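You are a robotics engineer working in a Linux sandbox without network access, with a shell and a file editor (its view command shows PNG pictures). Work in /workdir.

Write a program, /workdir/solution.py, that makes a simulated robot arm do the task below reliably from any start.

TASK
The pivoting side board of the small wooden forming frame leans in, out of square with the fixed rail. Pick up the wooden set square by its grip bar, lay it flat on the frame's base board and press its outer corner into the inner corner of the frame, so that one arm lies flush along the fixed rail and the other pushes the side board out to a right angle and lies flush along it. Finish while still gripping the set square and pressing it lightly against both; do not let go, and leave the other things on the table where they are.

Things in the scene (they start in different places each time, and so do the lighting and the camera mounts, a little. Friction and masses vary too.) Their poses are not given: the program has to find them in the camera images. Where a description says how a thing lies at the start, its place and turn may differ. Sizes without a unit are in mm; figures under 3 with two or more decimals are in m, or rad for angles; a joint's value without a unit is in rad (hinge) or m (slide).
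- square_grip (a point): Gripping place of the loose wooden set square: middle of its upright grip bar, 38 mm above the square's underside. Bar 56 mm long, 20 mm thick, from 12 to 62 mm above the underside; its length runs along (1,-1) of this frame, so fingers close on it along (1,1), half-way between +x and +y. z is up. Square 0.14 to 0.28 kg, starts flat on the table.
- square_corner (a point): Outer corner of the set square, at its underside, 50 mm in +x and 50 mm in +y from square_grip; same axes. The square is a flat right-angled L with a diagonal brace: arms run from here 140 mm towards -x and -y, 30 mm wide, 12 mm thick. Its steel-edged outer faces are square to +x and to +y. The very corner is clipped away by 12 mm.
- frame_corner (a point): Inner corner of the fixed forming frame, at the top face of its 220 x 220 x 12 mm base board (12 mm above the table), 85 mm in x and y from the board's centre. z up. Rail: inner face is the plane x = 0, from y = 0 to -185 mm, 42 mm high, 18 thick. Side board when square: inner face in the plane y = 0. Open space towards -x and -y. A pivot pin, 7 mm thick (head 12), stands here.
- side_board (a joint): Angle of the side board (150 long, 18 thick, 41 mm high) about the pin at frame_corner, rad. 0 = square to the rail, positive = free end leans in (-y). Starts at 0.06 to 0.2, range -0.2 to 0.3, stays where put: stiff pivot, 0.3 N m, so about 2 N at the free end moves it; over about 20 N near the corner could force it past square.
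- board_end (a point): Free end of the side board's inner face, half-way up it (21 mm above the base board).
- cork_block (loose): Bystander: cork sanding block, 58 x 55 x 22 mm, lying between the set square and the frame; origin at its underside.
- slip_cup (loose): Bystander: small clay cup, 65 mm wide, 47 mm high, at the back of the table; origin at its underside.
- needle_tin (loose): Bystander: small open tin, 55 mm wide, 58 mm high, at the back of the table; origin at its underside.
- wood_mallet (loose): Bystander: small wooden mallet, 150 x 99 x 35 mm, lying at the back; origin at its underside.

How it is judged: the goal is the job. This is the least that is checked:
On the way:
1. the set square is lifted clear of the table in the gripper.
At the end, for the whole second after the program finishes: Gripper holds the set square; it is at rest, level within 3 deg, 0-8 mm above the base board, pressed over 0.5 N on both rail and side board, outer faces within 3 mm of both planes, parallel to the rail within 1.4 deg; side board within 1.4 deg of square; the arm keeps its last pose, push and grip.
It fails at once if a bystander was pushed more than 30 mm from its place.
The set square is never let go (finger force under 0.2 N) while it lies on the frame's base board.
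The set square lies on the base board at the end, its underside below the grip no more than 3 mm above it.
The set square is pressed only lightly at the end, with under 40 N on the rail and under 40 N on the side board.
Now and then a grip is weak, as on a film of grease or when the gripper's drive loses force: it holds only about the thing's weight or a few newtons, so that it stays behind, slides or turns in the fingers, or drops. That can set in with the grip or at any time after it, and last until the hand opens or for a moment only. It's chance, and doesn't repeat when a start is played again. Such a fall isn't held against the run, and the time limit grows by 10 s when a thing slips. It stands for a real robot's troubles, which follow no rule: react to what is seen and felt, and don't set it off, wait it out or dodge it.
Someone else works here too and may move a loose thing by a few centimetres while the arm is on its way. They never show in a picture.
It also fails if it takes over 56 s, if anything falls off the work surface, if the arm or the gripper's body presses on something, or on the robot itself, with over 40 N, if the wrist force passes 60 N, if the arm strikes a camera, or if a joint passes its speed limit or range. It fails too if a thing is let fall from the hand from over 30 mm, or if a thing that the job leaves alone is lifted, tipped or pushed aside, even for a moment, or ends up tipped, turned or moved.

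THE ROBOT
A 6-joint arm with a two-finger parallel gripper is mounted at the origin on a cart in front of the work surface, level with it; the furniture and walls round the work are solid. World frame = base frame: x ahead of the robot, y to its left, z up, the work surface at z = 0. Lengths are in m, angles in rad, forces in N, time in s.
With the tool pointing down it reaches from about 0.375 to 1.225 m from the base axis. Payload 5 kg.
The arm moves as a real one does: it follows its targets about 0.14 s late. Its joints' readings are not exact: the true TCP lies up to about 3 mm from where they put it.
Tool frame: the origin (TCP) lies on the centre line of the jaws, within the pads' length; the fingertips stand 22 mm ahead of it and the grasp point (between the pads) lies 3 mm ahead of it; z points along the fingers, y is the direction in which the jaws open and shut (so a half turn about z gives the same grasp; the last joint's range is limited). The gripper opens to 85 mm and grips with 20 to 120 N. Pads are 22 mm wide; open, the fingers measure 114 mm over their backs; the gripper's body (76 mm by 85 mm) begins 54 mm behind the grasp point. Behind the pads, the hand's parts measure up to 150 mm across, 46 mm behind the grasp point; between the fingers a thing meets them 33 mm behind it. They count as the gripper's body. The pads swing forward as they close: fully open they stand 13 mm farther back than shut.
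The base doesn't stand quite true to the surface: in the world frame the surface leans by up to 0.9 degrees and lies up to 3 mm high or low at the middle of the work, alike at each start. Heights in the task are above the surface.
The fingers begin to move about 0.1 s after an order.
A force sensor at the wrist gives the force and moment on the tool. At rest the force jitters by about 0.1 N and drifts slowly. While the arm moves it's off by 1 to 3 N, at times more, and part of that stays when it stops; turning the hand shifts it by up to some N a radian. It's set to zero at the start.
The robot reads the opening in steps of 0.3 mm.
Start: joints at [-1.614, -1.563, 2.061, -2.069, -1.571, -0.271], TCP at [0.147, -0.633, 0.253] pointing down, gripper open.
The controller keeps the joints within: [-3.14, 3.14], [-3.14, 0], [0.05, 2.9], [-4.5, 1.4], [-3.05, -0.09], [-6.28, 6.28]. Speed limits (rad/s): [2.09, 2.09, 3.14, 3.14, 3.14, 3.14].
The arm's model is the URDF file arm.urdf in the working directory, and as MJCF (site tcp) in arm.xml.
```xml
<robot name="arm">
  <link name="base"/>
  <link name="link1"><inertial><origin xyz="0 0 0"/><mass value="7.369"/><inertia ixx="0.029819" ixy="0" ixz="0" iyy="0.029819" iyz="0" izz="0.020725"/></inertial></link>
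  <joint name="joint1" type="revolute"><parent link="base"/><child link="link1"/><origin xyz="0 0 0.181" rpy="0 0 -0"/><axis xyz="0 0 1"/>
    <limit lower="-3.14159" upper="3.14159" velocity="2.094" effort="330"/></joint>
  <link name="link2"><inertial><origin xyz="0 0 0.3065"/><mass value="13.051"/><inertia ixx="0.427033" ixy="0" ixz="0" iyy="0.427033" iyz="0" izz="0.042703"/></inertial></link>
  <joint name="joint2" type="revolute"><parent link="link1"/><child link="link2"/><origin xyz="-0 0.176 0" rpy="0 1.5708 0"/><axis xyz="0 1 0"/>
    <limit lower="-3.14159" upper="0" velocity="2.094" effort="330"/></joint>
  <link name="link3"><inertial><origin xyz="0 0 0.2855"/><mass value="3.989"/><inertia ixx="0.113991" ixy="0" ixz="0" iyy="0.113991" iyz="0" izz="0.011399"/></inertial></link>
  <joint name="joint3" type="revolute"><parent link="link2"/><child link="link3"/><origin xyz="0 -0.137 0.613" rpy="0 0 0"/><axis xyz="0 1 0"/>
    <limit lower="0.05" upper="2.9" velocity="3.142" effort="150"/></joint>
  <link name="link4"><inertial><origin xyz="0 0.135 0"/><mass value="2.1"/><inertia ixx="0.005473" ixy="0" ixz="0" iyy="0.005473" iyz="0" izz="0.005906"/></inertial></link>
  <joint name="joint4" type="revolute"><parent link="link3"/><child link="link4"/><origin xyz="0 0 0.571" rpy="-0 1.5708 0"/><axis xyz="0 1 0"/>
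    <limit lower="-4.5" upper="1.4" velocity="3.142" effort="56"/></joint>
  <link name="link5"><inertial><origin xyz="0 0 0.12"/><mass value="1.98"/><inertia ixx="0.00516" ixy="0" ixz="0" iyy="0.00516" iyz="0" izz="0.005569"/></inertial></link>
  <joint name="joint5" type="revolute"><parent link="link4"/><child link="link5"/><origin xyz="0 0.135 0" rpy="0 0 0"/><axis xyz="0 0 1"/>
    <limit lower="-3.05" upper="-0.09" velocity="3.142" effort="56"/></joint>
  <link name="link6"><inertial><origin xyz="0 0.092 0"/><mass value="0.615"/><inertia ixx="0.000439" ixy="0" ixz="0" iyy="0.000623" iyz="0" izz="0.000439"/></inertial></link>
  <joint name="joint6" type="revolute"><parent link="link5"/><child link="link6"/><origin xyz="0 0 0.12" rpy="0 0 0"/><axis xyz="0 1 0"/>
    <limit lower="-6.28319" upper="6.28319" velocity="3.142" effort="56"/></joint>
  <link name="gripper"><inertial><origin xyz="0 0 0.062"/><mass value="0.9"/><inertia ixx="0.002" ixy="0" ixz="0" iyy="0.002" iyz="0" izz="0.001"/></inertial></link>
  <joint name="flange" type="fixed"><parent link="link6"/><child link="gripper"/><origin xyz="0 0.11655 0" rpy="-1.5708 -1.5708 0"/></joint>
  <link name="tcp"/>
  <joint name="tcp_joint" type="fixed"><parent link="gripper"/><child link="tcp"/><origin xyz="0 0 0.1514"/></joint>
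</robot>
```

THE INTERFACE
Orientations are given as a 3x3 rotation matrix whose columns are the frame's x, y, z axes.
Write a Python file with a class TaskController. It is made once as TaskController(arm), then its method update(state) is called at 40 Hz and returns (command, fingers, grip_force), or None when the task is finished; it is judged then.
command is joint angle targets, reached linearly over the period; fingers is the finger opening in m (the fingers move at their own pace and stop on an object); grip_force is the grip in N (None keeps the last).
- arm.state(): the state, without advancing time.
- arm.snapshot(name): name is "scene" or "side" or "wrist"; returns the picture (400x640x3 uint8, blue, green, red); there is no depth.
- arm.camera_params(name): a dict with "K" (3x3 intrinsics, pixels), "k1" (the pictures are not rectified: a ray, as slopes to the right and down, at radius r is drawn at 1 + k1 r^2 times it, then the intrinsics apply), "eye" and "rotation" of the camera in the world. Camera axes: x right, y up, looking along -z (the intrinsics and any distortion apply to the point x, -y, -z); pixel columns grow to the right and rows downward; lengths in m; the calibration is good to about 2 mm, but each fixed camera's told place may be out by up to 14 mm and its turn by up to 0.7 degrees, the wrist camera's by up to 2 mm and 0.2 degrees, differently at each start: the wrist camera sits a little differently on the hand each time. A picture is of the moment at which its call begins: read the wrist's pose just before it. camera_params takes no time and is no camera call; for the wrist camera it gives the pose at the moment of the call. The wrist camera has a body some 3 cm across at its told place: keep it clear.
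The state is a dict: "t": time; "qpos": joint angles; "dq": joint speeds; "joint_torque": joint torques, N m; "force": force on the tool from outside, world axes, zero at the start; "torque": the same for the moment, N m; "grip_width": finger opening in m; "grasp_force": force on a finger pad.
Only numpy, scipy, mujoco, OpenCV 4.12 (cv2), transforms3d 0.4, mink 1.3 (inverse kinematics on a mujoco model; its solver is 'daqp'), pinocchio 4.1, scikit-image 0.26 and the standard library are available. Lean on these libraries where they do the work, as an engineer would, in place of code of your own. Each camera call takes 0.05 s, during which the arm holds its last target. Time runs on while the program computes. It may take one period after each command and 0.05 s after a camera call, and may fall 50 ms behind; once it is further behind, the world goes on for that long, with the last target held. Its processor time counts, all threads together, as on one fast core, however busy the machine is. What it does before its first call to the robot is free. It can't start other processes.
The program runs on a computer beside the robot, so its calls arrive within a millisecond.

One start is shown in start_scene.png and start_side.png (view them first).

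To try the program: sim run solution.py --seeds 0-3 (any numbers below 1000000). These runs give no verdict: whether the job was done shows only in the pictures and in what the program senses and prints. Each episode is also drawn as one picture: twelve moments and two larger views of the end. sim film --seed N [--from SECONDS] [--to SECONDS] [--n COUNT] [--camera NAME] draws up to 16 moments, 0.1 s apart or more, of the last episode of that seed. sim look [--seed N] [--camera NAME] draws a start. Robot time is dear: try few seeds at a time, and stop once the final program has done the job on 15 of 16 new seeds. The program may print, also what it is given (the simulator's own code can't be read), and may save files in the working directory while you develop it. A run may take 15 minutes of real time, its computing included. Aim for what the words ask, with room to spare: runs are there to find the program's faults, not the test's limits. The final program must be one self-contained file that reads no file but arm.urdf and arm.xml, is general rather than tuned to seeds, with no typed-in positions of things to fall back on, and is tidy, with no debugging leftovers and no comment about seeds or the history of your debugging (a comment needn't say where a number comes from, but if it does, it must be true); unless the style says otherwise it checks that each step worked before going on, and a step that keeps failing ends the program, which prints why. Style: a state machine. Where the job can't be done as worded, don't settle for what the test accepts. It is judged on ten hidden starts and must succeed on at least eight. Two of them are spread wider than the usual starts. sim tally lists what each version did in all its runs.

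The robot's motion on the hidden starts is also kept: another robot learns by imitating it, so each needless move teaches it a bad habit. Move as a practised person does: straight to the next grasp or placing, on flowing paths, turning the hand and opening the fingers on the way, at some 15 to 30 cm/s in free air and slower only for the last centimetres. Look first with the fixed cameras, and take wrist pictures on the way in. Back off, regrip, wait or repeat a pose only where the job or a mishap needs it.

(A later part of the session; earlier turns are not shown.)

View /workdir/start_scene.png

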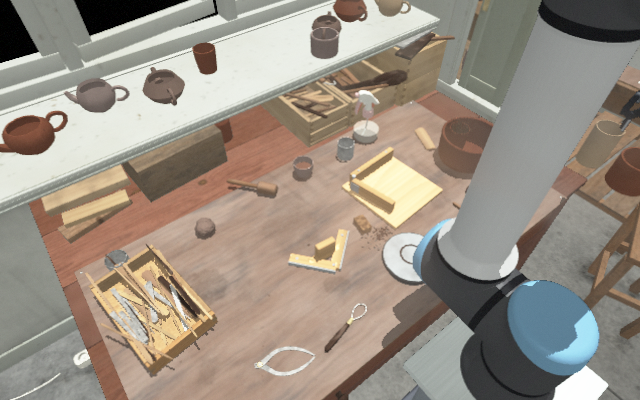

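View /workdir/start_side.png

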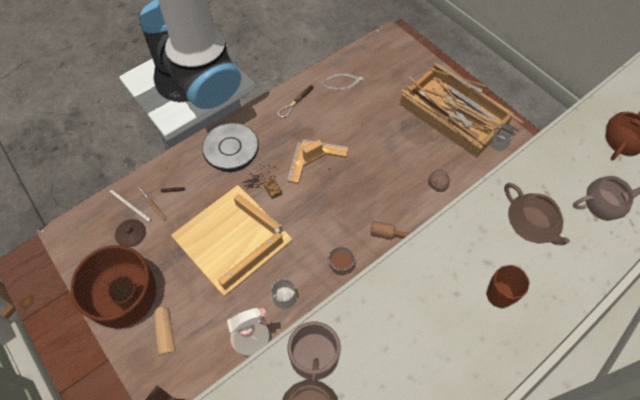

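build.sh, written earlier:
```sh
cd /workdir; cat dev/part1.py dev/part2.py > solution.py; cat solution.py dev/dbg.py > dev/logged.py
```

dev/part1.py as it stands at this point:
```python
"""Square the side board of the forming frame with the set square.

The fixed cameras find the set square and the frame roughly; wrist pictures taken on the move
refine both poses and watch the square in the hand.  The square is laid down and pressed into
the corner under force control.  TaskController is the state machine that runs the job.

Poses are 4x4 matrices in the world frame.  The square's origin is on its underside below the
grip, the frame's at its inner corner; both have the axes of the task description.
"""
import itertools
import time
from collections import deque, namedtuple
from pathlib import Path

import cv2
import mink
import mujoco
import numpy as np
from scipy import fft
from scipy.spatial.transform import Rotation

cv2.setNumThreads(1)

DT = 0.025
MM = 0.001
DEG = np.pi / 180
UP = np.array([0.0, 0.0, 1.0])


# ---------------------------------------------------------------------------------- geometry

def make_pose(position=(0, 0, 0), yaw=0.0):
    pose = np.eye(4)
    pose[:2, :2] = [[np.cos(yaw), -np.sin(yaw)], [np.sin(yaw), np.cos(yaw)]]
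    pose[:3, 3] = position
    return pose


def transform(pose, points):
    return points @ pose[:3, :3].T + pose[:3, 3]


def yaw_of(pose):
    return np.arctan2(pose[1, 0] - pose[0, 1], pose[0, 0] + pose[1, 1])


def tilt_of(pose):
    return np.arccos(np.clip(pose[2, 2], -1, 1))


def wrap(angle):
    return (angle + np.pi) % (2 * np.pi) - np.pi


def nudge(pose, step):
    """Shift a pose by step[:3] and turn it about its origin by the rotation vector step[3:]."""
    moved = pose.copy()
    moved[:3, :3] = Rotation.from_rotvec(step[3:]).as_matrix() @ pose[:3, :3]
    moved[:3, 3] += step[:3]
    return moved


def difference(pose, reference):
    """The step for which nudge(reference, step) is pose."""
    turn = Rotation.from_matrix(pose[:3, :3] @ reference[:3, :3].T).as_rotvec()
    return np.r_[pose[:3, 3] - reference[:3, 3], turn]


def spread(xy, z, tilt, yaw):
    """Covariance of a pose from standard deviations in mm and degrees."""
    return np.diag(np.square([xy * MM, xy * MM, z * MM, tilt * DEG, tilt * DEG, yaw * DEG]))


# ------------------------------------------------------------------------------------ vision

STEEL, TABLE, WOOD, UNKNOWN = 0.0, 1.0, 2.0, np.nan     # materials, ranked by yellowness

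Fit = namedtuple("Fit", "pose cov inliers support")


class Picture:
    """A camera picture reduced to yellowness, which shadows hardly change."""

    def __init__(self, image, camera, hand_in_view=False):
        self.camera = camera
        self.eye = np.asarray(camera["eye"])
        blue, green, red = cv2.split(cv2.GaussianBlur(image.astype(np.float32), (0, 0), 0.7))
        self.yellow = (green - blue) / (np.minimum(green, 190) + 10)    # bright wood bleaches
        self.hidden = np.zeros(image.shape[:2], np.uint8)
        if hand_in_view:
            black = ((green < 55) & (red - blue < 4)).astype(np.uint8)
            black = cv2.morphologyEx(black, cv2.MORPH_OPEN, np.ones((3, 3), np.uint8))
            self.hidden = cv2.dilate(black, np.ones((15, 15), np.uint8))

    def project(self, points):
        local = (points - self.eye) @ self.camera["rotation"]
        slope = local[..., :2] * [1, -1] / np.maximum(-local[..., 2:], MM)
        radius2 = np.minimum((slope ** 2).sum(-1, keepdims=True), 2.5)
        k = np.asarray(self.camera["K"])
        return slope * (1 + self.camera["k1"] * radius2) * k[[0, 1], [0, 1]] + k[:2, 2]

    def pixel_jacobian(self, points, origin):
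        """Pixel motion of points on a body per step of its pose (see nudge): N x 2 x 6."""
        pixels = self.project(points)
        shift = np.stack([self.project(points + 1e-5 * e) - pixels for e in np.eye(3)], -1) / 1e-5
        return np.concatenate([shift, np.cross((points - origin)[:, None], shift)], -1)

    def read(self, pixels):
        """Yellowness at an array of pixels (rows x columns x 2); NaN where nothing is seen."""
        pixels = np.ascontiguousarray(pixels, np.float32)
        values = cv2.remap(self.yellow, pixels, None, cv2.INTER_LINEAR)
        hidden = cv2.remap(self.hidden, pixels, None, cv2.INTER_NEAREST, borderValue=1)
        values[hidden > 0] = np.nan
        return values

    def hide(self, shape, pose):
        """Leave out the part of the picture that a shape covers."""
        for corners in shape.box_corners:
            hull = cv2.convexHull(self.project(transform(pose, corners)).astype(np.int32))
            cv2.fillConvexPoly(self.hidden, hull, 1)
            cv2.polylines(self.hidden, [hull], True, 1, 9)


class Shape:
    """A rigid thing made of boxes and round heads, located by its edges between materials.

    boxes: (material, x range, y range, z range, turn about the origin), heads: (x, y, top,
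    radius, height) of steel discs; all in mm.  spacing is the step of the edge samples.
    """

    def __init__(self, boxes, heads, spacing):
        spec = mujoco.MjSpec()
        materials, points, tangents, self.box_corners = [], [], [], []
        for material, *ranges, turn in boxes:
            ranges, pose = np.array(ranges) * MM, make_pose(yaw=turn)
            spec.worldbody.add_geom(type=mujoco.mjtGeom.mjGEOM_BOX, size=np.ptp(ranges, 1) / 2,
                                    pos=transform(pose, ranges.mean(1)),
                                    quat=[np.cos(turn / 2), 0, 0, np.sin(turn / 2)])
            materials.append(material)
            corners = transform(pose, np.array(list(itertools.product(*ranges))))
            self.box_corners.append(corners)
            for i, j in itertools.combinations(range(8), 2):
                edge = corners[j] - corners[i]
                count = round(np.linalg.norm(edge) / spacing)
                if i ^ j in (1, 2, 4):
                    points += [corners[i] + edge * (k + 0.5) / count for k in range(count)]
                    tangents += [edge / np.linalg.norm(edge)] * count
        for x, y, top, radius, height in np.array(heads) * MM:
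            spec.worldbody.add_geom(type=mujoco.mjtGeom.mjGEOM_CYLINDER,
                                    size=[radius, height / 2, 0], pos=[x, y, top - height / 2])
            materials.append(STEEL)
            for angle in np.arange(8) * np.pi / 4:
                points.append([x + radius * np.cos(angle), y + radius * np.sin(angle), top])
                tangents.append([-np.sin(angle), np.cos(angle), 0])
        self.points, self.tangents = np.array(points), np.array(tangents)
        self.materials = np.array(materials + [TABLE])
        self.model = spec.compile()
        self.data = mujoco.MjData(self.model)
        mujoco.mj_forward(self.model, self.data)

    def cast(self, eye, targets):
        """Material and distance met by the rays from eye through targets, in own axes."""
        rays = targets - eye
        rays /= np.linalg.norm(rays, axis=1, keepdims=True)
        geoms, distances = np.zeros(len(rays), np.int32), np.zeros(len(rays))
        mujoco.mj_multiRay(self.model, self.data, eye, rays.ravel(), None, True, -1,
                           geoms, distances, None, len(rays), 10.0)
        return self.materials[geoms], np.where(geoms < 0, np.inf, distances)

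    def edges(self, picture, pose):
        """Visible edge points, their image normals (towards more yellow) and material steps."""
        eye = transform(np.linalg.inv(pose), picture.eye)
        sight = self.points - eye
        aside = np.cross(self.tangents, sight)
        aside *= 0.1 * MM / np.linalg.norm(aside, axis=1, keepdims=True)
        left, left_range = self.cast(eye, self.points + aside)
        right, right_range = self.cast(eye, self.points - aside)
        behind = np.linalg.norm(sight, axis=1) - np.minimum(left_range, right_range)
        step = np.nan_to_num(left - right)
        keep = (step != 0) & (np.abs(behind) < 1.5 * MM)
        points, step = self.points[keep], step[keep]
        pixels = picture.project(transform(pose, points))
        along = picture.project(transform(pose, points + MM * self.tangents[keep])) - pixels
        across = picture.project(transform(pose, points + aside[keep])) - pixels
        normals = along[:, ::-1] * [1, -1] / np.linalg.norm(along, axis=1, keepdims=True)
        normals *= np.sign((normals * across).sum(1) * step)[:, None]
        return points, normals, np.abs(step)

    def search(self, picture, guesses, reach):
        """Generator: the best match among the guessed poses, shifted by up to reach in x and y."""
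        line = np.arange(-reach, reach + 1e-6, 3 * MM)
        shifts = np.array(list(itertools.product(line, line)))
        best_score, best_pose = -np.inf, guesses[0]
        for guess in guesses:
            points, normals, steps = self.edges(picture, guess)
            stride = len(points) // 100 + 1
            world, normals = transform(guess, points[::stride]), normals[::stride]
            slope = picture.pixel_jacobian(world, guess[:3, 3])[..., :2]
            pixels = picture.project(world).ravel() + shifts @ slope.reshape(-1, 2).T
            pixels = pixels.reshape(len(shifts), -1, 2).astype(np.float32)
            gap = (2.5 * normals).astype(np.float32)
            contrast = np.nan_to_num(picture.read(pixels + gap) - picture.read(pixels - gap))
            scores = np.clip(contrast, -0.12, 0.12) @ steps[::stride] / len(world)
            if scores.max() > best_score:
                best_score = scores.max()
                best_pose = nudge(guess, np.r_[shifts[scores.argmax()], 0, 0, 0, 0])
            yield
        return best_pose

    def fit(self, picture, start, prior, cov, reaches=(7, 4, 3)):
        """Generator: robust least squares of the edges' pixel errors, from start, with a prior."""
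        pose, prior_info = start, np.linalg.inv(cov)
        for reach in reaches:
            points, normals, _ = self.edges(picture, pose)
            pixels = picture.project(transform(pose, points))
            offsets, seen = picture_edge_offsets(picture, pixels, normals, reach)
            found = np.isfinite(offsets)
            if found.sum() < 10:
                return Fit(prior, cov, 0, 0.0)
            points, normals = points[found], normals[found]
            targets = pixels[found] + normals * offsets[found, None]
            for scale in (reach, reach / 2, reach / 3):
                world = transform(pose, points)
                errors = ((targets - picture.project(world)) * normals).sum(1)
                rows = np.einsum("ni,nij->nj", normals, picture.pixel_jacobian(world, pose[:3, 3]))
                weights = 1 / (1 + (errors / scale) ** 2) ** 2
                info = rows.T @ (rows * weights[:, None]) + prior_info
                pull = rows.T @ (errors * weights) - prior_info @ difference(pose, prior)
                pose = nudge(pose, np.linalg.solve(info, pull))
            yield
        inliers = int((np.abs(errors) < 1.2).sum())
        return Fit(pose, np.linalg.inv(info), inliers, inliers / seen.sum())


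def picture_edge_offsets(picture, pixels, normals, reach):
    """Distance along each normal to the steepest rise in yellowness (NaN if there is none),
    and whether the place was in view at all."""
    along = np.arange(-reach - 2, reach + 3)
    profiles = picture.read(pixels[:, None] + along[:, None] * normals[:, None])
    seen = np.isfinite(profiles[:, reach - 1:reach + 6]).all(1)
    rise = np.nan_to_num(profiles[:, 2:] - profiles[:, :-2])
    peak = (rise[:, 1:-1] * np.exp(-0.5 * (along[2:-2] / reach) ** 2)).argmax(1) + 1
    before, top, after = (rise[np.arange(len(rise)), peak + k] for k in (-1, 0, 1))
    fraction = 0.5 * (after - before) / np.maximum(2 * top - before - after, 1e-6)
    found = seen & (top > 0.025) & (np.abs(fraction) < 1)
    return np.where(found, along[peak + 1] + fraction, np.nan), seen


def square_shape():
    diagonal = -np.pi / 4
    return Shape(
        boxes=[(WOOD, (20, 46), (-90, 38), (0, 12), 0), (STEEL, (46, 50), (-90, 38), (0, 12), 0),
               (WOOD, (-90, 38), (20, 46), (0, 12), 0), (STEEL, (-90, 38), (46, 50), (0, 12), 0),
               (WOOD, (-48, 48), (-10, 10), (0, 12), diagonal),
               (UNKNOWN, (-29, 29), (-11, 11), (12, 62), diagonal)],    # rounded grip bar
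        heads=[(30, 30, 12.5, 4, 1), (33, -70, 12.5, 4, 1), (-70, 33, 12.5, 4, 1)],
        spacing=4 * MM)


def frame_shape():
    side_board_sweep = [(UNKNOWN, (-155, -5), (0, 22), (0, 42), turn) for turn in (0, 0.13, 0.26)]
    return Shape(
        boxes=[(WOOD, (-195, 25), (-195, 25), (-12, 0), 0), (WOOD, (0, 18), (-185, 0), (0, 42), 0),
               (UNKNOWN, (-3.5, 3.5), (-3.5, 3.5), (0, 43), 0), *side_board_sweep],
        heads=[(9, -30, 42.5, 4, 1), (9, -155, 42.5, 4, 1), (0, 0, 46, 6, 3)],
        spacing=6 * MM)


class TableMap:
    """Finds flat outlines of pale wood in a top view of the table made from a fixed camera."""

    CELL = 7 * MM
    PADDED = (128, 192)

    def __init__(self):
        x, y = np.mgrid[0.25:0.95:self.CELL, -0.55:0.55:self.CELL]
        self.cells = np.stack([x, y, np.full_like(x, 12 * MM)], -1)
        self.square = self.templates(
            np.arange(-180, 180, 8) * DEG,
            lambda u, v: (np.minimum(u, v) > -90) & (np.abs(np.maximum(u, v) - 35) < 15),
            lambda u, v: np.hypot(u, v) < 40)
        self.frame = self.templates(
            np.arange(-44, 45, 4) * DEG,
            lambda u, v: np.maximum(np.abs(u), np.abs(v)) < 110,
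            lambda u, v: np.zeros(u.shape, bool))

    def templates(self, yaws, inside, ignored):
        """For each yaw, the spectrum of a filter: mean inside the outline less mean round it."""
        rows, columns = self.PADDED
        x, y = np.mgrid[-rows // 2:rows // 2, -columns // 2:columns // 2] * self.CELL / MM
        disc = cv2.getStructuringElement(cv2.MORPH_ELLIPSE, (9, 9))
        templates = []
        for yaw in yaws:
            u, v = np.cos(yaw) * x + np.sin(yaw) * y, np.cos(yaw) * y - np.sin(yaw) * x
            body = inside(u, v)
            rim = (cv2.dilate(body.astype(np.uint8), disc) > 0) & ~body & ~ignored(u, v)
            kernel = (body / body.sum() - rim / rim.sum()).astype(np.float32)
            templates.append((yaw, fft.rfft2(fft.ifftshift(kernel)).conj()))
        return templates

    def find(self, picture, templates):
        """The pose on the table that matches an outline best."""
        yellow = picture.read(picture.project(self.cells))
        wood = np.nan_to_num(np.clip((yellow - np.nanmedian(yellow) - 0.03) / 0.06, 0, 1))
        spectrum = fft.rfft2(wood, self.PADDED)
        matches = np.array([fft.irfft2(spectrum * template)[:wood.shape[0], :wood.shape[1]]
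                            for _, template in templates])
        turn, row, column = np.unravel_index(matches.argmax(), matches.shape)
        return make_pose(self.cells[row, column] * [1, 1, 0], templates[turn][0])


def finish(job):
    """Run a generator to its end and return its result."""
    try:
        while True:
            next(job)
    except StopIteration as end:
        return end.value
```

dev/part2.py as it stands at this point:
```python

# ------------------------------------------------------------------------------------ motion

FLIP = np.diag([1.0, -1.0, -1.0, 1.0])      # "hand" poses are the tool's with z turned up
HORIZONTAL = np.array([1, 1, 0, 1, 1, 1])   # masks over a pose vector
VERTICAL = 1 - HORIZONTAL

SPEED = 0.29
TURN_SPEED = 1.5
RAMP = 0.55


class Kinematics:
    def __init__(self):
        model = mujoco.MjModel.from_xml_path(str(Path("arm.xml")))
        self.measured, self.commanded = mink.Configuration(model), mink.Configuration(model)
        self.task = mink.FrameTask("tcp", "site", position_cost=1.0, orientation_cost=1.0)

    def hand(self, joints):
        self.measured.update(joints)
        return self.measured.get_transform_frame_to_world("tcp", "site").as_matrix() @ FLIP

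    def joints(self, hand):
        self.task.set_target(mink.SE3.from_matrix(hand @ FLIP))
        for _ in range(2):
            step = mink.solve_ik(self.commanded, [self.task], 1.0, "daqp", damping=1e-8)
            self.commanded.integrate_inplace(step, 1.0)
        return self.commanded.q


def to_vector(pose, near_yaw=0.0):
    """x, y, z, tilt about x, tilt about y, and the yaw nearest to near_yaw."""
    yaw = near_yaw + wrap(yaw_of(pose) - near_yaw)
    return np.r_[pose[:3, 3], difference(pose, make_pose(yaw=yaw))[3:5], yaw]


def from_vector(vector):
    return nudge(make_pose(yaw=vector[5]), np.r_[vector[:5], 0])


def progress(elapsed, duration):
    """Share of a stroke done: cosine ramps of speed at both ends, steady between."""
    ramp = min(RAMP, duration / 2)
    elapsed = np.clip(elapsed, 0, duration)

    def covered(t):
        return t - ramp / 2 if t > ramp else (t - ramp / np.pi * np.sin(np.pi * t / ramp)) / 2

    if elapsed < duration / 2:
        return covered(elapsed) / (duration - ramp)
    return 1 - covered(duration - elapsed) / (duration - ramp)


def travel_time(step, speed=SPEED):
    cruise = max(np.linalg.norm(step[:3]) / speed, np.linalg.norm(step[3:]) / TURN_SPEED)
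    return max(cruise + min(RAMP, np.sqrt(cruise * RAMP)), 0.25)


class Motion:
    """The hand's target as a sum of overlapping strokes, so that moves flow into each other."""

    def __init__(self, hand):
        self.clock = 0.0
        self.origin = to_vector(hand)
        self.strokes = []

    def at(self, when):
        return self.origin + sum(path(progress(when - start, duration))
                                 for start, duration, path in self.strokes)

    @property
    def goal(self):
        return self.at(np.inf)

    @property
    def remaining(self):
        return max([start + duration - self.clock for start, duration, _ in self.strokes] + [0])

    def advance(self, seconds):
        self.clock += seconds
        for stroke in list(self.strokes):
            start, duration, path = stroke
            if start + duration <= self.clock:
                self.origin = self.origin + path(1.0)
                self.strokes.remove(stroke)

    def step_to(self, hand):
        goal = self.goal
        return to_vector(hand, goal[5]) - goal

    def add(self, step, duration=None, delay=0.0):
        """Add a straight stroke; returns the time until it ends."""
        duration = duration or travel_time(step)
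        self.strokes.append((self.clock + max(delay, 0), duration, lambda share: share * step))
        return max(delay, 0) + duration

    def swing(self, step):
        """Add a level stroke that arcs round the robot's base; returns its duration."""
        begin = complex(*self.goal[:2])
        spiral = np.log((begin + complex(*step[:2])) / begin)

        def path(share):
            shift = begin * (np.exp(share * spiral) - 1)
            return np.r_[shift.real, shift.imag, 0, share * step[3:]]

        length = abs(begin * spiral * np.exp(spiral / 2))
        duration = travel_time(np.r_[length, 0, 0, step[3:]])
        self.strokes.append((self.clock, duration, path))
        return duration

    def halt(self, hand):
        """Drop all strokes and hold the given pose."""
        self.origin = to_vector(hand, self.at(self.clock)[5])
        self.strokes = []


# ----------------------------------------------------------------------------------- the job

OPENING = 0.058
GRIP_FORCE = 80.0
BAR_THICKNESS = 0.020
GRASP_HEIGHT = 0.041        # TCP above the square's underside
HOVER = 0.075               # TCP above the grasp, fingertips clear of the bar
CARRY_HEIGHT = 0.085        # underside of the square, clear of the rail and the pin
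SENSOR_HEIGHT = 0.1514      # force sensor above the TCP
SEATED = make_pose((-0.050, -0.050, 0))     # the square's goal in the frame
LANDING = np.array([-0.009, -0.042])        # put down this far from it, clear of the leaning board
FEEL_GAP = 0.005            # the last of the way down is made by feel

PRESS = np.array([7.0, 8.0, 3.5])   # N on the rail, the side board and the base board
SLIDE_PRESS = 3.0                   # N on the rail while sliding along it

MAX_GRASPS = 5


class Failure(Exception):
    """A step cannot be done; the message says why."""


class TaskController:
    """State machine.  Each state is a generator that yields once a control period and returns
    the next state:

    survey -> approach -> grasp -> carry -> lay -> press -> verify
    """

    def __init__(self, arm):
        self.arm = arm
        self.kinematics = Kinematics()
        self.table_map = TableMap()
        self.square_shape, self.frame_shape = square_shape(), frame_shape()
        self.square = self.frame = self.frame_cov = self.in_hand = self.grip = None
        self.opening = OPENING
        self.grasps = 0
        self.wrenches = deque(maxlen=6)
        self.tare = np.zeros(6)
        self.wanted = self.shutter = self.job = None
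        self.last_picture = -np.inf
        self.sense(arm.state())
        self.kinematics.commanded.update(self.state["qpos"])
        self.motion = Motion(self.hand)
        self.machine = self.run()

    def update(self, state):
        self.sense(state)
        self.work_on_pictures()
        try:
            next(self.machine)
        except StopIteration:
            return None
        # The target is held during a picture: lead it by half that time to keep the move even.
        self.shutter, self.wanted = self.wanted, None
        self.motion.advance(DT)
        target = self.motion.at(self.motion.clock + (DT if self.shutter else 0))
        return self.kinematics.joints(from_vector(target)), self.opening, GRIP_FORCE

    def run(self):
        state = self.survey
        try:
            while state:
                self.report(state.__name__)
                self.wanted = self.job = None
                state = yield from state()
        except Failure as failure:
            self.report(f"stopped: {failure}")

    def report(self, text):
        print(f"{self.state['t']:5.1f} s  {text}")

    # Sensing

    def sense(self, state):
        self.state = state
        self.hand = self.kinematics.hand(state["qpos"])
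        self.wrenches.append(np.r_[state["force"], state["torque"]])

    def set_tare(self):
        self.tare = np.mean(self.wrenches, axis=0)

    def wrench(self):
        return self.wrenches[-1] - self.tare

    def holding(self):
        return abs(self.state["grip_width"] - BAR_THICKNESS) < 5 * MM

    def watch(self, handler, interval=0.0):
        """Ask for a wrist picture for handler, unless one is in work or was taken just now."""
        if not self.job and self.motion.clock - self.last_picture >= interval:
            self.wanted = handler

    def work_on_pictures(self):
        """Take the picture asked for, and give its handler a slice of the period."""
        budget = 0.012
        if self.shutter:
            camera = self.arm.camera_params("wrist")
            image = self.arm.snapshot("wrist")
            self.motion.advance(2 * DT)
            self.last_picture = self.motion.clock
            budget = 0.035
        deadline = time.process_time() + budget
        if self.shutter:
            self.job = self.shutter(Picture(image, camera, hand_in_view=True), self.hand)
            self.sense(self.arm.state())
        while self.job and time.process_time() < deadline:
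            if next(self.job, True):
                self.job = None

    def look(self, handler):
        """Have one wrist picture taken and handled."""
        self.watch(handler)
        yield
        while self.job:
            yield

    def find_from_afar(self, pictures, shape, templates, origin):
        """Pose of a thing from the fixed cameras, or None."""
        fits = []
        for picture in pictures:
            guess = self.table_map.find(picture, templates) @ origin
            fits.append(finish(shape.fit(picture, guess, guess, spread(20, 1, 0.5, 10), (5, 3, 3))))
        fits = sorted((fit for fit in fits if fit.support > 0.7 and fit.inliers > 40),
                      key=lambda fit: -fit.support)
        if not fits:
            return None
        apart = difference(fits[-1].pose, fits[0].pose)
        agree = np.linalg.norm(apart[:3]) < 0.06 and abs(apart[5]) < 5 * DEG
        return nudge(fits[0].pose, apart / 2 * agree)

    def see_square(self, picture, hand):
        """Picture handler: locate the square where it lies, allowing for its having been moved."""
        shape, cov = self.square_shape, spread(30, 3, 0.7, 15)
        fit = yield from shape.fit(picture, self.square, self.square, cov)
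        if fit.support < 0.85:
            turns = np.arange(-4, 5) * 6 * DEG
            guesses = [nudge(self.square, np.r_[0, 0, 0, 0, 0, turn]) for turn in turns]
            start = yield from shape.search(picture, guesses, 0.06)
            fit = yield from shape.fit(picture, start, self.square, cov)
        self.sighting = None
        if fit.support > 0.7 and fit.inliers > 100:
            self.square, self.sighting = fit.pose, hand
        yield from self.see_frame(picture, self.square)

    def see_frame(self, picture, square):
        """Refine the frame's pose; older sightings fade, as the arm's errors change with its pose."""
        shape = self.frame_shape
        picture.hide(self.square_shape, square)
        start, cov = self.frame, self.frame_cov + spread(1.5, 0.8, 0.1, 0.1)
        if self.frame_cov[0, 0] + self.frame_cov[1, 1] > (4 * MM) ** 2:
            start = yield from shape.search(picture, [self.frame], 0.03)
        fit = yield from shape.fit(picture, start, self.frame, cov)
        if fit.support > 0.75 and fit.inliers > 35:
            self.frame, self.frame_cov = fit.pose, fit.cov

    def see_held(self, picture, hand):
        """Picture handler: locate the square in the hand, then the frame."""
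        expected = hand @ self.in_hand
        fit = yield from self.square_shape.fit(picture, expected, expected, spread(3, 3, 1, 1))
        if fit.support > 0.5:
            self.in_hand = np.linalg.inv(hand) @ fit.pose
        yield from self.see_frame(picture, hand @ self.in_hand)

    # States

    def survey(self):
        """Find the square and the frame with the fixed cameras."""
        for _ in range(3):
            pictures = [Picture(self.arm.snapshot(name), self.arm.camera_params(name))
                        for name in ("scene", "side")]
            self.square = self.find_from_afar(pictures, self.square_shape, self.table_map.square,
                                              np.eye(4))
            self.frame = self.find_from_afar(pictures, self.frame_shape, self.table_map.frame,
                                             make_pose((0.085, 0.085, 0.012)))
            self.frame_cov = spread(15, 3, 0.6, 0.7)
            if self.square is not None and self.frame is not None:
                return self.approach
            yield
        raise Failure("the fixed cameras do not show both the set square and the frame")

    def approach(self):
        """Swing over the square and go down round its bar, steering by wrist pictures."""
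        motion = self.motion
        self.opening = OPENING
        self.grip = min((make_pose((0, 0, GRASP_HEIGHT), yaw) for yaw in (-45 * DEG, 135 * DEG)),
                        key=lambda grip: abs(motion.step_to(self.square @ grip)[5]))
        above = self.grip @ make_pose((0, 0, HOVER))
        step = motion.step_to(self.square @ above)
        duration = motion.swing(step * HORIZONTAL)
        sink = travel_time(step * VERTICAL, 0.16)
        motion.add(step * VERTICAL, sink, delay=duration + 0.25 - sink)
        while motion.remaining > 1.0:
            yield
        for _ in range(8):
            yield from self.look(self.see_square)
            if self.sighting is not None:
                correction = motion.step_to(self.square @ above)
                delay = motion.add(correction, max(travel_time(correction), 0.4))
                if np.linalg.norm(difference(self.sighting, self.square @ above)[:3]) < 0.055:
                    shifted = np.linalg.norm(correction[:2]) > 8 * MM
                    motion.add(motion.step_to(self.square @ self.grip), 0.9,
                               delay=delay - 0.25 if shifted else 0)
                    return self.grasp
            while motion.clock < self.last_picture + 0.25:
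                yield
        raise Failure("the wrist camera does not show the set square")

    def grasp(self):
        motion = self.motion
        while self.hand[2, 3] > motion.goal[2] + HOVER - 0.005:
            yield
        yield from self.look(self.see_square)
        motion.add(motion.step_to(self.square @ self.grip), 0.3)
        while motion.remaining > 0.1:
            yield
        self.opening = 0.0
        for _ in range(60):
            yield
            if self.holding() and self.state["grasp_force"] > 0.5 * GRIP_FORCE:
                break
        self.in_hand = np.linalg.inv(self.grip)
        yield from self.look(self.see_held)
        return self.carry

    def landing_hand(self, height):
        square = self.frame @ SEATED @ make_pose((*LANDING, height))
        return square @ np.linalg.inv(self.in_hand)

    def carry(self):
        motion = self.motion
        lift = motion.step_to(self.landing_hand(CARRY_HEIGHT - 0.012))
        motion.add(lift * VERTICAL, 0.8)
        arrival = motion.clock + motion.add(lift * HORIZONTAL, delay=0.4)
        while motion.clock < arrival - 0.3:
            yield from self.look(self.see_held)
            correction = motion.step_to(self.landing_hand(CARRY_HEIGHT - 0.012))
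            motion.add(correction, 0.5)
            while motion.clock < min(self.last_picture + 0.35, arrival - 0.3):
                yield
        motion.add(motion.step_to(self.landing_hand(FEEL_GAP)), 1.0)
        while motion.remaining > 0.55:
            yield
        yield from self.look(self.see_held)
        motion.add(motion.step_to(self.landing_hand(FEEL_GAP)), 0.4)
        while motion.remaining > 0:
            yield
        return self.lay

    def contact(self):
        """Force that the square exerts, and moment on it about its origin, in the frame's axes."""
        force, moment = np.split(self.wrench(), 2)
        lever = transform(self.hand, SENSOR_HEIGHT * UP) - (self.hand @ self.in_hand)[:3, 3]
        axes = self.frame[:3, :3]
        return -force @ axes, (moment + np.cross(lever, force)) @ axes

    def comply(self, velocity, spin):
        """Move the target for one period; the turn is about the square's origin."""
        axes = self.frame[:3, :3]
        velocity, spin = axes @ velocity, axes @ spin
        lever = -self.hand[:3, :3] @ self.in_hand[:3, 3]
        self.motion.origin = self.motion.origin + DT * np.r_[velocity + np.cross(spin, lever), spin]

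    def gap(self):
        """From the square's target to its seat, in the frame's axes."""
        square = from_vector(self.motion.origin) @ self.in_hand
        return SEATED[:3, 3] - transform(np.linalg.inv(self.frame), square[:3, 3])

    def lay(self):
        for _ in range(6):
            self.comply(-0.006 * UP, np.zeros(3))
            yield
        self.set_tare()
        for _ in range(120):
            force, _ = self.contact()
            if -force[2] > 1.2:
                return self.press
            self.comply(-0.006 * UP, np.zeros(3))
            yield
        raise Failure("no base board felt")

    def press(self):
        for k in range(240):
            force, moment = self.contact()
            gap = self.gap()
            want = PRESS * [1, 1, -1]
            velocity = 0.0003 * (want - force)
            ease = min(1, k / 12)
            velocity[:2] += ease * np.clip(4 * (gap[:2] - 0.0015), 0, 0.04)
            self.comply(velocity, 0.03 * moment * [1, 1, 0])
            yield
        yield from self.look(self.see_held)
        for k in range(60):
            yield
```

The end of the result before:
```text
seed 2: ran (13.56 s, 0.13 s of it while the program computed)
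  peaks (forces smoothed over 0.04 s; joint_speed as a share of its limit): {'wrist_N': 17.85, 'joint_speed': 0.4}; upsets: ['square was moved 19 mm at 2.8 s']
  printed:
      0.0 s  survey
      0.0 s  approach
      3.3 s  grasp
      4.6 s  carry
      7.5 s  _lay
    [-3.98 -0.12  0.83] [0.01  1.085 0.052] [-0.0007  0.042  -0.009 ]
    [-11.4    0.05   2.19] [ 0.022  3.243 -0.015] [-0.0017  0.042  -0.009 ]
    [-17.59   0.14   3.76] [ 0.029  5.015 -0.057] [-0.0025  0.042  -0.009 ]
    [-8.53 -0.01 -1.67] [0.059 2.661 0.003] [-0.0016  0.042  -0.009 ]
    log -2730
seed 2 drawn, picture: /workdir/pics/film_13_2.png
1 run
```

```bash
cd /workdir; python3 - <<'E'
s=open('dev/part1.py').read()
a=s.index("    def search("); b=s.index("    def fit(")
s=s[:a]+'''    def search(self, picture, guesses, reach):
        """Generator: shift each guessed pose in x and y, by up to reach, to where its edges
        match best.  Returns the shifted poses, best first."""
        line = np.arange(-reach, reach + 1e-6, 3 * MM)
        shifts = np.array(list(itertools.product(line, line)))
        matches = []
        for guess in guesses:
            points, normals, steps = self.edges(picture, guess)
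            stride = len(points) // 100 + 1
            world, normals = transform(guess, points[::stride]), normals[::stride]
            slope = picture.pixel_jacobian(world, guess[:3, 3])[..., :2]
            pixels = picture.project(world).ravel() + shifts @ slope.reshape(-1, 2).T
            pixels = pixels.reshape(len(shifts), -1, 2).astype(np.float32)
            gap = (2.5 * normals).astype(np.float32)
            contrast = np.nan_to_num(picture.read(pixels + gap) - picture.read(pixels - gap))
            scores = np.clip(contrast, -0.12, 0.12) @ steps[::stride] / len(world)
            matches.append((scores.max(), nudge(guess, np.r_[shifts[scores.argmax()], 0, 0, 0, 0])))
            yield
        return [pose for _, pose in sorted(matches, key=lambda match: -match[0])]

    def best_fit(self, picture, guesses, reach, cov):
        """Generator: the best of the fits that start from the three best matches of a search."""
        fits = []
        for start in (yield from self.search(picture, guesses, reach))[:3]:
            fits.append((yield from self.fit(picture, start, start, cov, (9, 6, 4, 3))))
        return max(fits, key=lambda fit: fit.inliers * fit.support)

'''+s[b:]
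s=s.replace('''def spread(xy, z, tilt, yaw):
    """Covariance of a pose from standard deviations in mm and degrees."""
    return np.diag(np.square([xy * MM, xy * MM, z * MM, tilt * DEG, tilt * DEG, yaw * DEG]))
''','''def spread(shift, turn, axes=np.eye(3)):
    """Covariance of a pose from standard deviations along (mm) and about (degrees) the axes."""
    root = block_diag(axes * shift * MM, axes * turn * DEG)
    return root @ root.T
''').replace("from scipy import fft\n","from scipy import fft\nfrom scipy.linalg import block_diag\n").replace("import deque, namedtuple","import Counter, deque, namedtuple").replace("from pathlib import Path\n","")
open('dev/part1.py','w').write(s)

s=open('dev/part2.py').read()
s=s[:s.index("# ----------------------------------------------------------------------------------- the job")]
s=s.replace('str(Path("arm.xml"))','"arm.xml"').replace("TURN_SPEED = 1.5","TURN_SPEED = 1.7").replace("SPEED = 0.29","SPEED = 0.28")
s=s.replace('''    def swing(self, step):''','''    def swing(self, step, delay=0.0):''').replace("returns its duration","returns the time until it ends").replace('''        self.strokes.append((self.clock, duration, path))
        return duration''','''        self.strokes.append((self.clock + delay, duration, path))
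        return delay + duration''')
s=s.replace('''    def halt(self, hand):
        """Drop all strokes and hold the given pose."""
        self.origin = to_vector(hand, self.at(self.clock)[5])
''','''    def halt(self, hand=None):
        """Drop all strokes and hold the present target, or the given pose."""
        target = self.at(self.clock)
        self.origin = target if hand is None else to_vector(hand, target[5])
''')
open('dev/part2.py','w').write(s)
E
cat > dev/part3.py <<'E'
# ----------------------------------------------------------------------------------- the job

OPENING = 0.058
GRIP_FORCE = 80.0
BAR_THICKNESS = 0.020
GRASP_HEIGHT = 0.041        # TCP above the square's underside
HOVER = 0.070               # TCP above the grasp while the fingertips must clear the bar
LOOKOUT = 0.24              # TCP height for a wide view of the table
SINK_SPEED = 0.17
BUMP = 15.0                 # N on the tool that mean it has run into something

SEATED = make_pose((-0.050, -0.050, 0))             # the square's goal in the frame
LANDING = SEATED @ make_pose((-0.008, -0.042, 0))   # clear of the rail and the leaning board
CARRY_HEIGHT = 0.072        # above the base board: clear of the rail, the pin and the cork block
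FEEL_GAP = 0.004            # the last of the way down is made by feel
FEEL_SPEED = 0.009
SENSOR_HEIGHT = 0.268       # the moments are read about a point this far above the TCP

BASE_PRESS = 4.0
RAIL_PRESS = 5.0            # while sliding along the rail
SEAT_PRESS = 5.0            # on the side board, over and above the drag of sliding
FORCE_GAIN = 0.4 * MM       # speed per newton of force error
ARM_LAG = 0.14


class Failure(Exception):
    """A step cannot be done; the message says why."""


class TaskController:
    """State machine.  Each state is a generator that yields once a control period and returns
    the next state.

        survey -> approach -> grasp -> carry -> lay -> press -> verify

    A square that slips in the fingers goes through put_back, one that is dropped or lost from
    sight through recover; both lead to approach again.
    """

    def __init__(self, arm):
        self.kinematics = Kinematics()
        self.table_map = TableMap()
        self.square_shape, self.frame_shape = square_shape(), frame_shape()
        self.arm = arm
        self.frame = self.frame_cov = None
        self.square = None                  # where it lies, or lay before it was picked up
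        self.home = None                    # where it was first picked up
        self.in_hand = self.as_gripped = None
        self.seen = self.fresh = False      # the last picture showed the square; it is news
        self.opening = OPENING
        self.visits = Counter()
        self.wrenches = deque(maxlen=5)
        self.tare = np.zeros(6)
        self.wanted = self.shutter = self.job = None
        self.last_picture = -np.inf
        self.sense(arm.state())
        self.kinematics.commanded.update(self.state["qpos"])
        self.motion = Motion(self.hand)
        self.machine = self.run()

    def update(self, state):
        self.sense(state)
        self.work_on_pictures()
        if next(self.machine, True):
            return None
        # The target is held during a picture: lead it by half that time to keep the move even.
        self.shutter, self.wanted = self.wanted, None
        self.motion.advance(DT)
        target = self.motion.at(self.motion.clock + (DT if self.shutter else 0))
        return self.kinematics.joints(from_vector(target)), self.opening, GRIP_FORCE

    def run(self):
        state = self.survey
        while state:
            self.report(state.__name__)
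            self.visits[state.__name__] += 1
            self.wanted = self.job = None
            self.fresh = False
            steps = state()
            try:
                while True:
                    next(steps)
                    yield
                    if self.dropped():
                        self.report("the set square is out of the fingers")
                        state = self.recover
                        break
            except StopIteration as end:
                state = end.value
            except Failure as failure:
                self.report(f"stopped: {failure}")
                return

    def report(self, text):
        print(f"{self.state['t']:5.1f} s  {text}")

    def limit(self, state, tries, reason):
        if self.visits[state.__name__] > tries:
            raise Failure(reason)

    def settle(self):
        """Let the planned strokes run out."""
        while self.motion.remaining > 0:
            yield

    # Touch

    def sense(self, state):
        self.state = state
        self.hand = self.kinematics.hand(state["qpos"])
        self.wrenches.append(np.r_[state["force"], state["torque"]])

    def dropped(self):
        return self.in_hand is not None and self.state["grip_width"] < 0.6 * BAR_THICKNESS

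    def gripping(self):
        return (abs(self.state["grip_width"] - BAR_THICKNESS) < 4 * MM
                and self.state["grasp_force"] > 0.5 * GRIP_FORCE)

    def bumped(self):
        return np.linalg.norm(self.state["force"]) > BUMP

    def contact(self):
        """Force that the square exerts, and moment on it about its origin, in the frame's axes."""
        force, moment = np.split(self.wrenches[-1] - self.tare, 2)
        lever = transform(self.hand, SENSOR_HEIGHT * UP) - (self.hand @ self.in_hand)[:3, 3]
        axes = self.frame[:3, :3]
        return -force @ axes, (moment + np.cross(lever, force)) @ axes

    def comply(self, velocity, spin=np.zeros(3)):
        """Move the target for one period, in the frame's axes, turning about the square's origin."""
        velocity, spin = self.frame[:3, :3] @ velocity, self.frame[:3, :3] @ spin
        lever = -self.hand[:3, :3] @ self.in_hand[:3, 3]
        self.motion.origin = self.motion.origin + DT * np.r_[velocity + np.cross(spin, lever), spin]

    def feel_down(self, depth):
        """Generator: lower the square until it touches; says whether it did within depth."""
        for tick in range(round(depth / FEEL_SPEED / DT)):
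            if tick == 5:
                self.tare = np.mean(self.wrenches, axis=0)
            if tick > 5 and -self.contact()[0][2] > 1.5:
                return True
            self.comply(-FEEL_SPEED * UP)
            yield
        return False

    def off_seat(self, hand):
        """Pose vector of the held square relative to its seat in the frame."""
        return to_vector(np.linalg.inv(self.frame @ SEATED) @ hand @ self.in_hand)

    def step_to_hold(self, square, height):
        """The step that brings the held square to a height above the given pose."""
        return self.motion.step_to(square @ make_pose(height * UP) @ np.linalg.inv(self.in_hand))

    def slipped(self, shift, turn):
        slip = difference(self.in_hand, self.as_gripped)
        return np.linalg.norm(slip[:3]) > shift or np.linalg.norm(slip[3:]) > turn

    # Sight

    def watch(self, handler, interval=0.3):
        """Ask for a wrist picture for handler, unless one is in work or was taken just now."""
        if not self.job and self.motion.clock - self.last_picture >= interval:
            self.wanted = handler

    def look(self, handler):
        """Generator: have one wrist picture taken and handled."""
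        self.wanted = handler
        yield
        while self.job:
            yield

    def news(self):
        """True once after each picture that showed the square."""
        fresh, self.fresh = self.fresh, False
        return fresh and self.seen

    def work_on_pictures(self):
        """Take the picture asked for, and give its handler a slice of the period."""
        if self.shutter:
            camera, hand = self.arm.camera_params("wrist"), self.hand
            image = self.arm.snapshot("wrist")
            deadline = time.process_time() + 0.035
            self.sense(self.arm.state())
            self.motion.advance(2 * DT)
            self.last_picture = self.motion.clock
            self.job = self.shutter(Picture(image, camera, hand_in_view=True), hand)
        else:
            deadline = time.process_time() + 0.012
        while self.job and time.process_time() < deadline:
            if next(self.job, True):
                self.job, self.fresh = None, True

    def fixed_pictures(self):
        return [Picture(self.arm.snapshot(name), self.arm.camera_params(name))
                for name in ("scene", "side")]

    def find_from_afar(self, pictures, shape, templates, origin=np.eye(4)):
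        """Pose of a thing on the table from the fixed cameras' pictures, or None."""
        cov, fits = spread((20, 20, 1), (0.5, 0.5, 10)), []
        for picture in pictures:
            guess = self.table_map.find(picture, templates) @ origin
            fits.append(finish(shape.fit(picture, guess, guess, cov, (5, 3, 3))))
        fits = sorted((fit for fit in fits if fit.support > 0.7 and fit.inliers > 60),
                      key=lambda fit: -fit.support)
        if not fits:
            return None
        apart = difference(fits[-1].pose, fits[0].pose)
        agree = np.linalg.norm(apart[:3]) < 0.06 and abs(apart[5]) < 5 * DEG
        return nudge(fits[0].pose, apart / 2 * agree)

    def level(self, pose):
        """The pose laid parallel to the table, whose lean the frame shows."""
        vector = to_vector(pose)
        vector[3:5] = to_vector(self.frame)[3:5]
        return from_vector(vector)

    def see_square(self, picture, hand):
        """Picture handler: locate the square where it lies, allowing for its having been moved."""
        flat = tilt_of(self.square) < 3 * DEG
        prior, tilt = (self.level(self.square), 0.1) if flat else (self.square, 2)
        cov = spread((30, 30, 3), (tilt, tilt, 15))
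        fit = yield from self.square_shape.fit(picture, prior, prior, cov)
        if fit.support < 0.85:
            guesses = [nudge(prior, np.r_[0, 0, 0, 0, 0, turn * DEG]) for turn in range(-24, 25, 6)]
            other = yield from self.square_shape.best_fit(picture, guesses, 0.06, cov)
            fit = max(fit, other, key=lambda fit: fit.inliers * fit.support)
        self.accept_square(fit)
        yield from self.see_frame(picture, self.square)

    def see_fallen(self, picture, hand):
        """Picture handler: locate a square that may have turned, or lie aslant on something."""
        rests = [(0, 0, 0), (12 * MM, 0, 0)]
        rests += [(height, tilt * DEG * np.cos(towards), tilt * DEG * np.sin(towards))
                  for height, tilt in ((15 * MM, 12), (35 * MM, 26))
                  for towards in np.arange(6) * np.pi / 3]
        x, y, *_, yaw = to_vector(self.square)
        for some in (rests[:2], rests):
            guesses = [from_vector(np.r_[x, y, rest, yaw + turn * DEG])
                       for rest in some for turn in range(-40, 41, 8)]
            fit = yield from self.square_shape.best_fit(
                picture, guesses, 0.075, spread((30, 30, 12), (8, 8, 15)))
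            if fit.support > 0.85 and fit.inliers > 150:
                break
        self.accept_square(fit)

    def accept_square(self, fit):
        self.seen = fit.support > 0.65 and fit.inliers > 100
        if self.seen:
            self.square = fit.pose

    def see_held(self, picture, hand):
        """Picture handler: locate the square in the hand, then the frame.  Between the pads the
        square can only slide (hand x and z) and turn about the jaws' axis (hand y)."""
        expected, axes = hand @ self.in_hand, hand[:3, :3]
        fit = yield from self.square_shape.fit(picture, expected, expected,
                                               spread((4, 2, 4), (0.1, 0.1, 1), axes))
        if fit.support < 0.7:
            guesses = [hand @ nudge(np.eye(4), np.r_[0, 0, sag * MM, 0, turn * DEG, 0]) @ self.in_hand
                       for sag in range(-30, 7, 6) for turn in (-16, -8, 0, 8, 16)]
            other = yield from self.square_shape.best_fit(picture, guesses, 0.012,
                                                          spread((8, 3, 8), (0.1, 5, 2), axes))
            fit = max(fit, other, key=lambda fit: fit.inliers * fit.support)
        self.seen = fit.support > 0.6 and fit.inliers > 60
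        if self.seen:
            self.in_hand = np.linalg.inv(hand) @ fit.pose
        yield from self.see_frame(picture, hand @ self.in_hand)

    def see_frame(self, picture, square):
        """Refine the frame's pose.  Older sightings fade: the arm's errors change as it moves."""
        picture.hide(self.square_shape, square)
        start, cov = self.frame, self.frame_cov + spread((1.5, 1.5, 0.8), (0.1, 0.1, 0.1))
        if not self.frame_known():
            start, = yield from self.frame_shape.search(picture, [self.frame], 0.03)
        fit = yield from self.frame_shape.fit(picture, start, self.frame, cov)
        if fit.support > 0.75 and fit.inliers > 35:
            self.frame, self.frame_cov = fit.pose, fit.cov

    def frame_known(self):
        return np.trace(self.frame_cov[:2, :2]) < (2.5 * MM) ** 2

    # States

    def survey(self):
        """Find the square and the frame with the fixed cameras."""
        self.limit(self.survey, 3, "the fixed cameras do not show the set square and the frame")
        pictures = self.fixed_pictures()
        self.square = self.find_from_afar(pictures, self.square_shape, self.table_map.square)
        self.frame = self.find_from_afar(pictures, self.frame_shape, self.table_map.frame,
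                                         make_pose((0.085, 0.085, 0.012)))
        self.frame_cov = spread((15, 15, 3), (0.5, 0.5, 0.7))
        yield
        return self.survey if self.square is None or self.frame is None else self.approach

    @staticmethod
    def between_fingers(step):
        """Whether a correction is so small that the open fingers still pass round the bar."""
        return np.linalg.norm(step[:2]) < 8 * MM and np.linalg.norm(step[3:]) < 8 * DEG

    def plan_approach(self, grasp):
        """Plan the way to the grasp; returns the time at which the fingers come down to the bar."""
        motion = self.motion
        step, risen = motion.step_to(grasp), 0.0
        if -step[2] < HOVER and not self.between_fingers(step):
            risen = motion.add((step[2] + HOVER) * VERTICAL)
            step = motion.step_to(grasp)
        over = motion.swing(step * HORIZONTAL, delay=0.7 * risen)
        duration = max(travel_time(step * VERTICAL, SINK_SPEED), 0.5)
        to_bar = next(t for t in np.arange(0, duration + DT, DT)
                      if -step[2] * (1 - progress(t, duration)) <= HOVER)
        delay = max(over - 0.2 - to_bar, 0)
        motion.add(step * VERTICAL, duration, delay)
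        return motion.clock + delay + to_bar

    def approach(self):
        """Swing over the square and go down round its bar, steering by wrist pictures."""
        self.limit(self.approach, 10, "cannot bring the fingers round the grip bar")
        motion = self.motion
        grip = min((make_pose(GRASP_HEIGHT * UP, yaw) for yaw in (-45 * DEG, 135 * DEG)),
                   key=lambda grip: abs(motion.step_to(self.square @ grip)[5]))
        entry = self.plan_approach(self.square @ grip)
        while motion.remaining > 0.15 or self.job:
            if self.news():
                correction = motion.step_to(self.square @ grip)
                needed = max(travel_time(correction), 0.4)
                if not self.between_fingers(correction) and motion.clock + needed > entry + 0.3:
                    motion.halt(self.hand if motion.clock > entry else None)
                    return self.approach
                motion.add(correction, needed)
            if motion.clock > entry and not self.seen and not self.job:
                motion.halt(self.hand)
                return self.recover
            if motion.clock > entry and self.bumped():
                motion.halt(self.hand)
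                motion.add((self.square[2, 3] + GRASP_HEIGHT + HOVER - self.hand[2, 3]) * VERTICAL)
                yield from self.settle()
                return self.recover
            if entry - 1.0 < motion.clock < entry + 0.3:
                self.watch(self.see_square)
            yield
        return self.grasp

    def grasp(self):
        """Close on the bar, and check the grip by its width and force."""
        self.limit(self.grasp, 5, "the set square does not stay in the fingers")
        self.opening = 0.0
        for _ in range(45):
            yield
            if self.gripping():
                break
        else:
            self.report("no firm grip on the bar")
            return self.recover
        if self.home is None:
            self.home = self.square
        self.in_hand = np.linalg.inv(from_vector(self.motion.goal)) @ self.square
        yield from self.look(self.see_held)
        self.as_gripped = self.in_hand
        return self.carry

    def carry(self):
        """Lift the square, take it over the frame and lower it, watching both on the way."""
        self.limit(self.carry, 7, "cannot bring the set square down on the base board")
        motion = self.motion
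        step = self.step_to_hold(self.frame @ LANDING, CARRY_HEIGHT)
        lifted = motion.clock + motion.add(step * VERTICAL, 0.8)
        arrival = motion.clock + motion.add(step * HORIZONTAL, delay=0.3)
        height = CARRY_HEIGHT
        while height > FEEL_GAP or motion.remaining > 0.05:
            if self.news():
                early = motion.clock < lifted and self.slipped(4 * MM, 3 * DEG)
                if early or self.slipped(18 * MM, 8 * DEG):
                    self.report("the set square has slipped in the fingers")
                    motion.halt(self.hand if early else None)
                    return self.put_back
                correction = self.step_to_hold(self.frame @ LANDING, height)
                duration = motion.add(correction, max(travel_time(correction), 0.4))
                if np.linalg.norm(correction[:2]) > 4 * MM:
                    arrival = max(arrival, motion.clock + duration)
            if height > FEEL_GAP and motion.clock > max(arrival - 0.5, lifted):
                if self.frame_known():
                    height = FEEL_GAP
                    motion.add(self.step_to_hold(self.frame @ LANDING, height), 0.95)
                elif motion.clock > arrival + 2:
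                    raise Failure("the wrist camera does not show the frame")
            if motion.clock > lifted and self.bumped():
                self.report("the set square has run into something")
                motion.halt(self.hand)
                return self.carry
            if height > FEEL_GAP or motion.remaining > 0.45:
                self.watch(self.see_held)
            yield
        return self.lay

    def lay(self):
        """Feel for the base board."""
        if not (yield from self.feel_down(0.015)):
            self.report("no base board felt under the set square")
            return self.carry
        return self.press

    def press(self):
        """Slide the square up to the rail and along it, pushing the side board out, until it
        stops in the corner.  It is quick while the corner is far, and led by force at the end."""
        self.limit(self.press, 4, "the set square does not come to lie flush in the corner")
        drag, steady, last_force = 4.0, 0, self.contact()[0]
        for tick in range(round(7 / DT)):
            force, moment = self.contact()
            offset = self.off_seat(from_vector(self.motion.origin))
            sliding = offset[1] < -4 * MM
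            if sliding:
                drag += 0.15 * (np.clip(force[1], 3, 8) - drag)
            seating = 0 if sliding else np.clip(force[1] - drag - 2, 0, 3)
            error = np.array([RAIL_PRESS + seating, drag + SEAT_PRESS, -BASE_PRESS]) - force
            velocity = FORCE_GAIN * (error - ARM_LAG * (force - last_force) / DT)
            rush = np.clip([6, 4.5] * (-offset[:2] - [1.0 * MM, 1.8 * MM]), 0, 0.05)
            velocity[:2] += rush * min(tick / 12, 1) * np.clip(error[:2] / 3, 0, 1)
            spin = np.r_[0, 0, np.clip(-2 * offset[5], -2 * DEG, 2 * DEG)]
            if sliding and force[2] < -1.5:
                # Roll about the point of contact until the square bears below its grip.
                bearing = np.linalg.norm(moment[:2]) / -force[2]
                rate = np.clip((bearing - 0.025) / 0.03, 0, 1) * 1.4 * DEG
                spin[:2] = rate * moment[:2] / np.linalg.norm(moment[:2])
                velocity[2] -= rate * min(bearing, 0.09)
            self.comply(velocity, spin)
            last_force = force
            steady = steady + 1 if np.abs(error[:2]).max() < 1.0 and force[2] < -1 else 0
            if steady >= 8:
                break
            yield
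        return self.verify

    def verify(self):
        """Check by picture and by force that the square is seated."""
        yield from self.look(self.see_held)
        force, offset = self.contact()[0], self.off_seat(self.hand)
        self.report(f"off the seat by {np.round(offset[:3] / MM, 1)} mm and "
                    f"{offset[5] / DEG:.1f} deg, pressing with {np.round(force, 1)} N")
        flush = np.abs(offset[:2]).max() < 2.5 * MM and abs(offset[5]) < 0.7 * DEG
        if flush and force[:2].min() > 4:
            self.report("done")
            return None
        return self.press

    def put_back(self):
        """Set a slipping square down where it was found, to grip it afresh."""
        yield from self.look(self.see_held)
        step = self.step_to_hold(self.home, FEEL_GAP)
        over = 0.0
        if np.linalg.norm(step[:2]) > 0.02:
            lift = self.step_to_hold(self.home, CARRY_HEIGHT + 0.012)
            risen = self.motion.add(lift * VERTICAL)
            over = self.motion.add(lift * HORIZONTAL, delay=0.5 * risen)
            while self.motion.remaining > 0.5:
                self.watch(self.see_held)
                yield
        self.motion.add(self.step_to_hold(self.home, FEEL_GAP))
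        yield from self.settle()
        yield from self.feel_down(2 * FEEL_GAP)
        return self.recover

    def recover(self):
        """Open the hand and find the square again: from here, from higher up, then from afar."""
        self.limit(self.recover, 6, "the set square keeps getting away")
        self.motion.halt()
        if self.in_hand is not None:
            self.square, self.in_hand = self.hand @ self.in_hand, None
        self.opening = OPENING
        for _ in range(40):
            yield
            if self.state["grip_width"] > OPENING - 5 * MM:
                break
        yield from self.look(self.see_fallen)
        if not self.seen:
            yield from self.look_from_above()
        if not self.seen:
            self.square = self.find_from_afar(self.fixed_pictures(), self.square_shape,
                                              self.table_map.square)
            if self.square is not None:
                yield from self.look_from_above()
        if not self.seen:
            raise Failure("cannot find the set square")
        if tilt_of(self.square) > 40 * DEG:
            raise Failure("the set square lies too steeply to be gripped")
        return self.approach

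    def look_from_above(self):
        step = self.motion.step_to(make_pose((*self.square[:2, 3], LOOKOUT), self.motion.goal[5]))
        risen = self.motion.add(step * VERTICAL)
        self.motion.add(step * HORIZONTAL, delay=0.5 * risen)
        yield from self.settle()
        yield from self.look(self.see_fallen)
E
sed -i 's/part2.py >/part2.py dev\/part3.py >/' dev/build.sh; sh dev/build.sh; sim run dev/logged.py --seeds 1-4
```

```text
seed 1: ran (16.92 s)
  peaks (forces smoothed over 0.04 s; joint_speed as a share of its limit): {'wrist_N': 20.75, 'joint_speed': 0.28}
  printed:
      0.0 s  survey
      0.1 s  approach
      4.9 s  grasp
      5.3 s  carry
      8.1 s  lay
      8.6 s  press
     15.6 s  verify
     15.6 s  off the seat by [-0.4  0.1  0.6] mm and 0.0 deg, pressing with [ 8.   9.  -3.4] N
     15.6 s  done
    log 24138
seed 2: ran (16.4 s)
  peaks (forces smoothed over 0.04 s; joint_speed as a share of its limit): {'wrist_N': 30.95, 'joint_speed': 0.4}; upsets: ['square was moved 19 mm at 2.7 s']
  printed:
      0.0 s  survey
      0.1 s  approach
      3.2 s  approach
      4.2 s  grasp
      4.7 s  carry
      7.2 s  lay
      7.8 s  press
     14.8 s  verify
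     15.1 s  off the seat by [-0.4 -0.2  0.1] mm and 0.0 deg, pressing with [ 18.4  15.6 -20.7] N
     15.1 s  done
    log -2730
seed 3: ran (16.71 s, 0.13 s of it while the program computed)
  peaks (forces smoothed over 0.04 s; joint_speed as a share of its limit): {'wrist_N': 17.56, 'joint_speed': 0.25}; upsets: ['square was moved 25 mm at 3.5 s']
  printed:
      0.0 s  survey
      0.2 s  approach
      4.7 s  grasp
      5.2 s  carry
      7.5 s  lay
      8.0 s  press
     15.0 s  verify
     15.3 s  off the seat by [ 0.1 -0.1  0.5] mm and -0.0 deg, pressing with [11.2  8.3 -8.4] N
     15.3 s  done
    log 9418
seed 4: ran (17.34 s, 0.07 s of it while the program computed)
  peaks (forces smoothed over 0.04 s; joint_speed as a share of its limit): {'wrist_N': 18.91, 'joint_speed': 0.28}
  printed:
      0.0 s  survey
      0.2 s  approach
      3.4 s  grasp
      3.9 s  carry
      7.1 s  lay
      7.7 s  press
     14.7 s  verify
     14.9 s  off the seat by [-0.3 -0.2  0.3] mm and -0.0 deg, pressing with [2.8 5.9 1.3] N
     14.9 s  press
     15.8 s  verify
     16.0 s  off the seat by [-0.2 -0.2  0.3] mm and -0.0 deg, pressing with [ 5.8  8.1 -1.9] N
     16.0 s  done
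    log 15023
seed 1 drawn, picture: /workdir/pics/film_17_1.png
seed 2 drawn, picture: /workdir/pics/film_17_2.png
seed 3 drawn, picture: /workdir/pics/film_17_3.png
seed 4 drawn, picture: /workdir/pics/film_17_4.png
4 run
```

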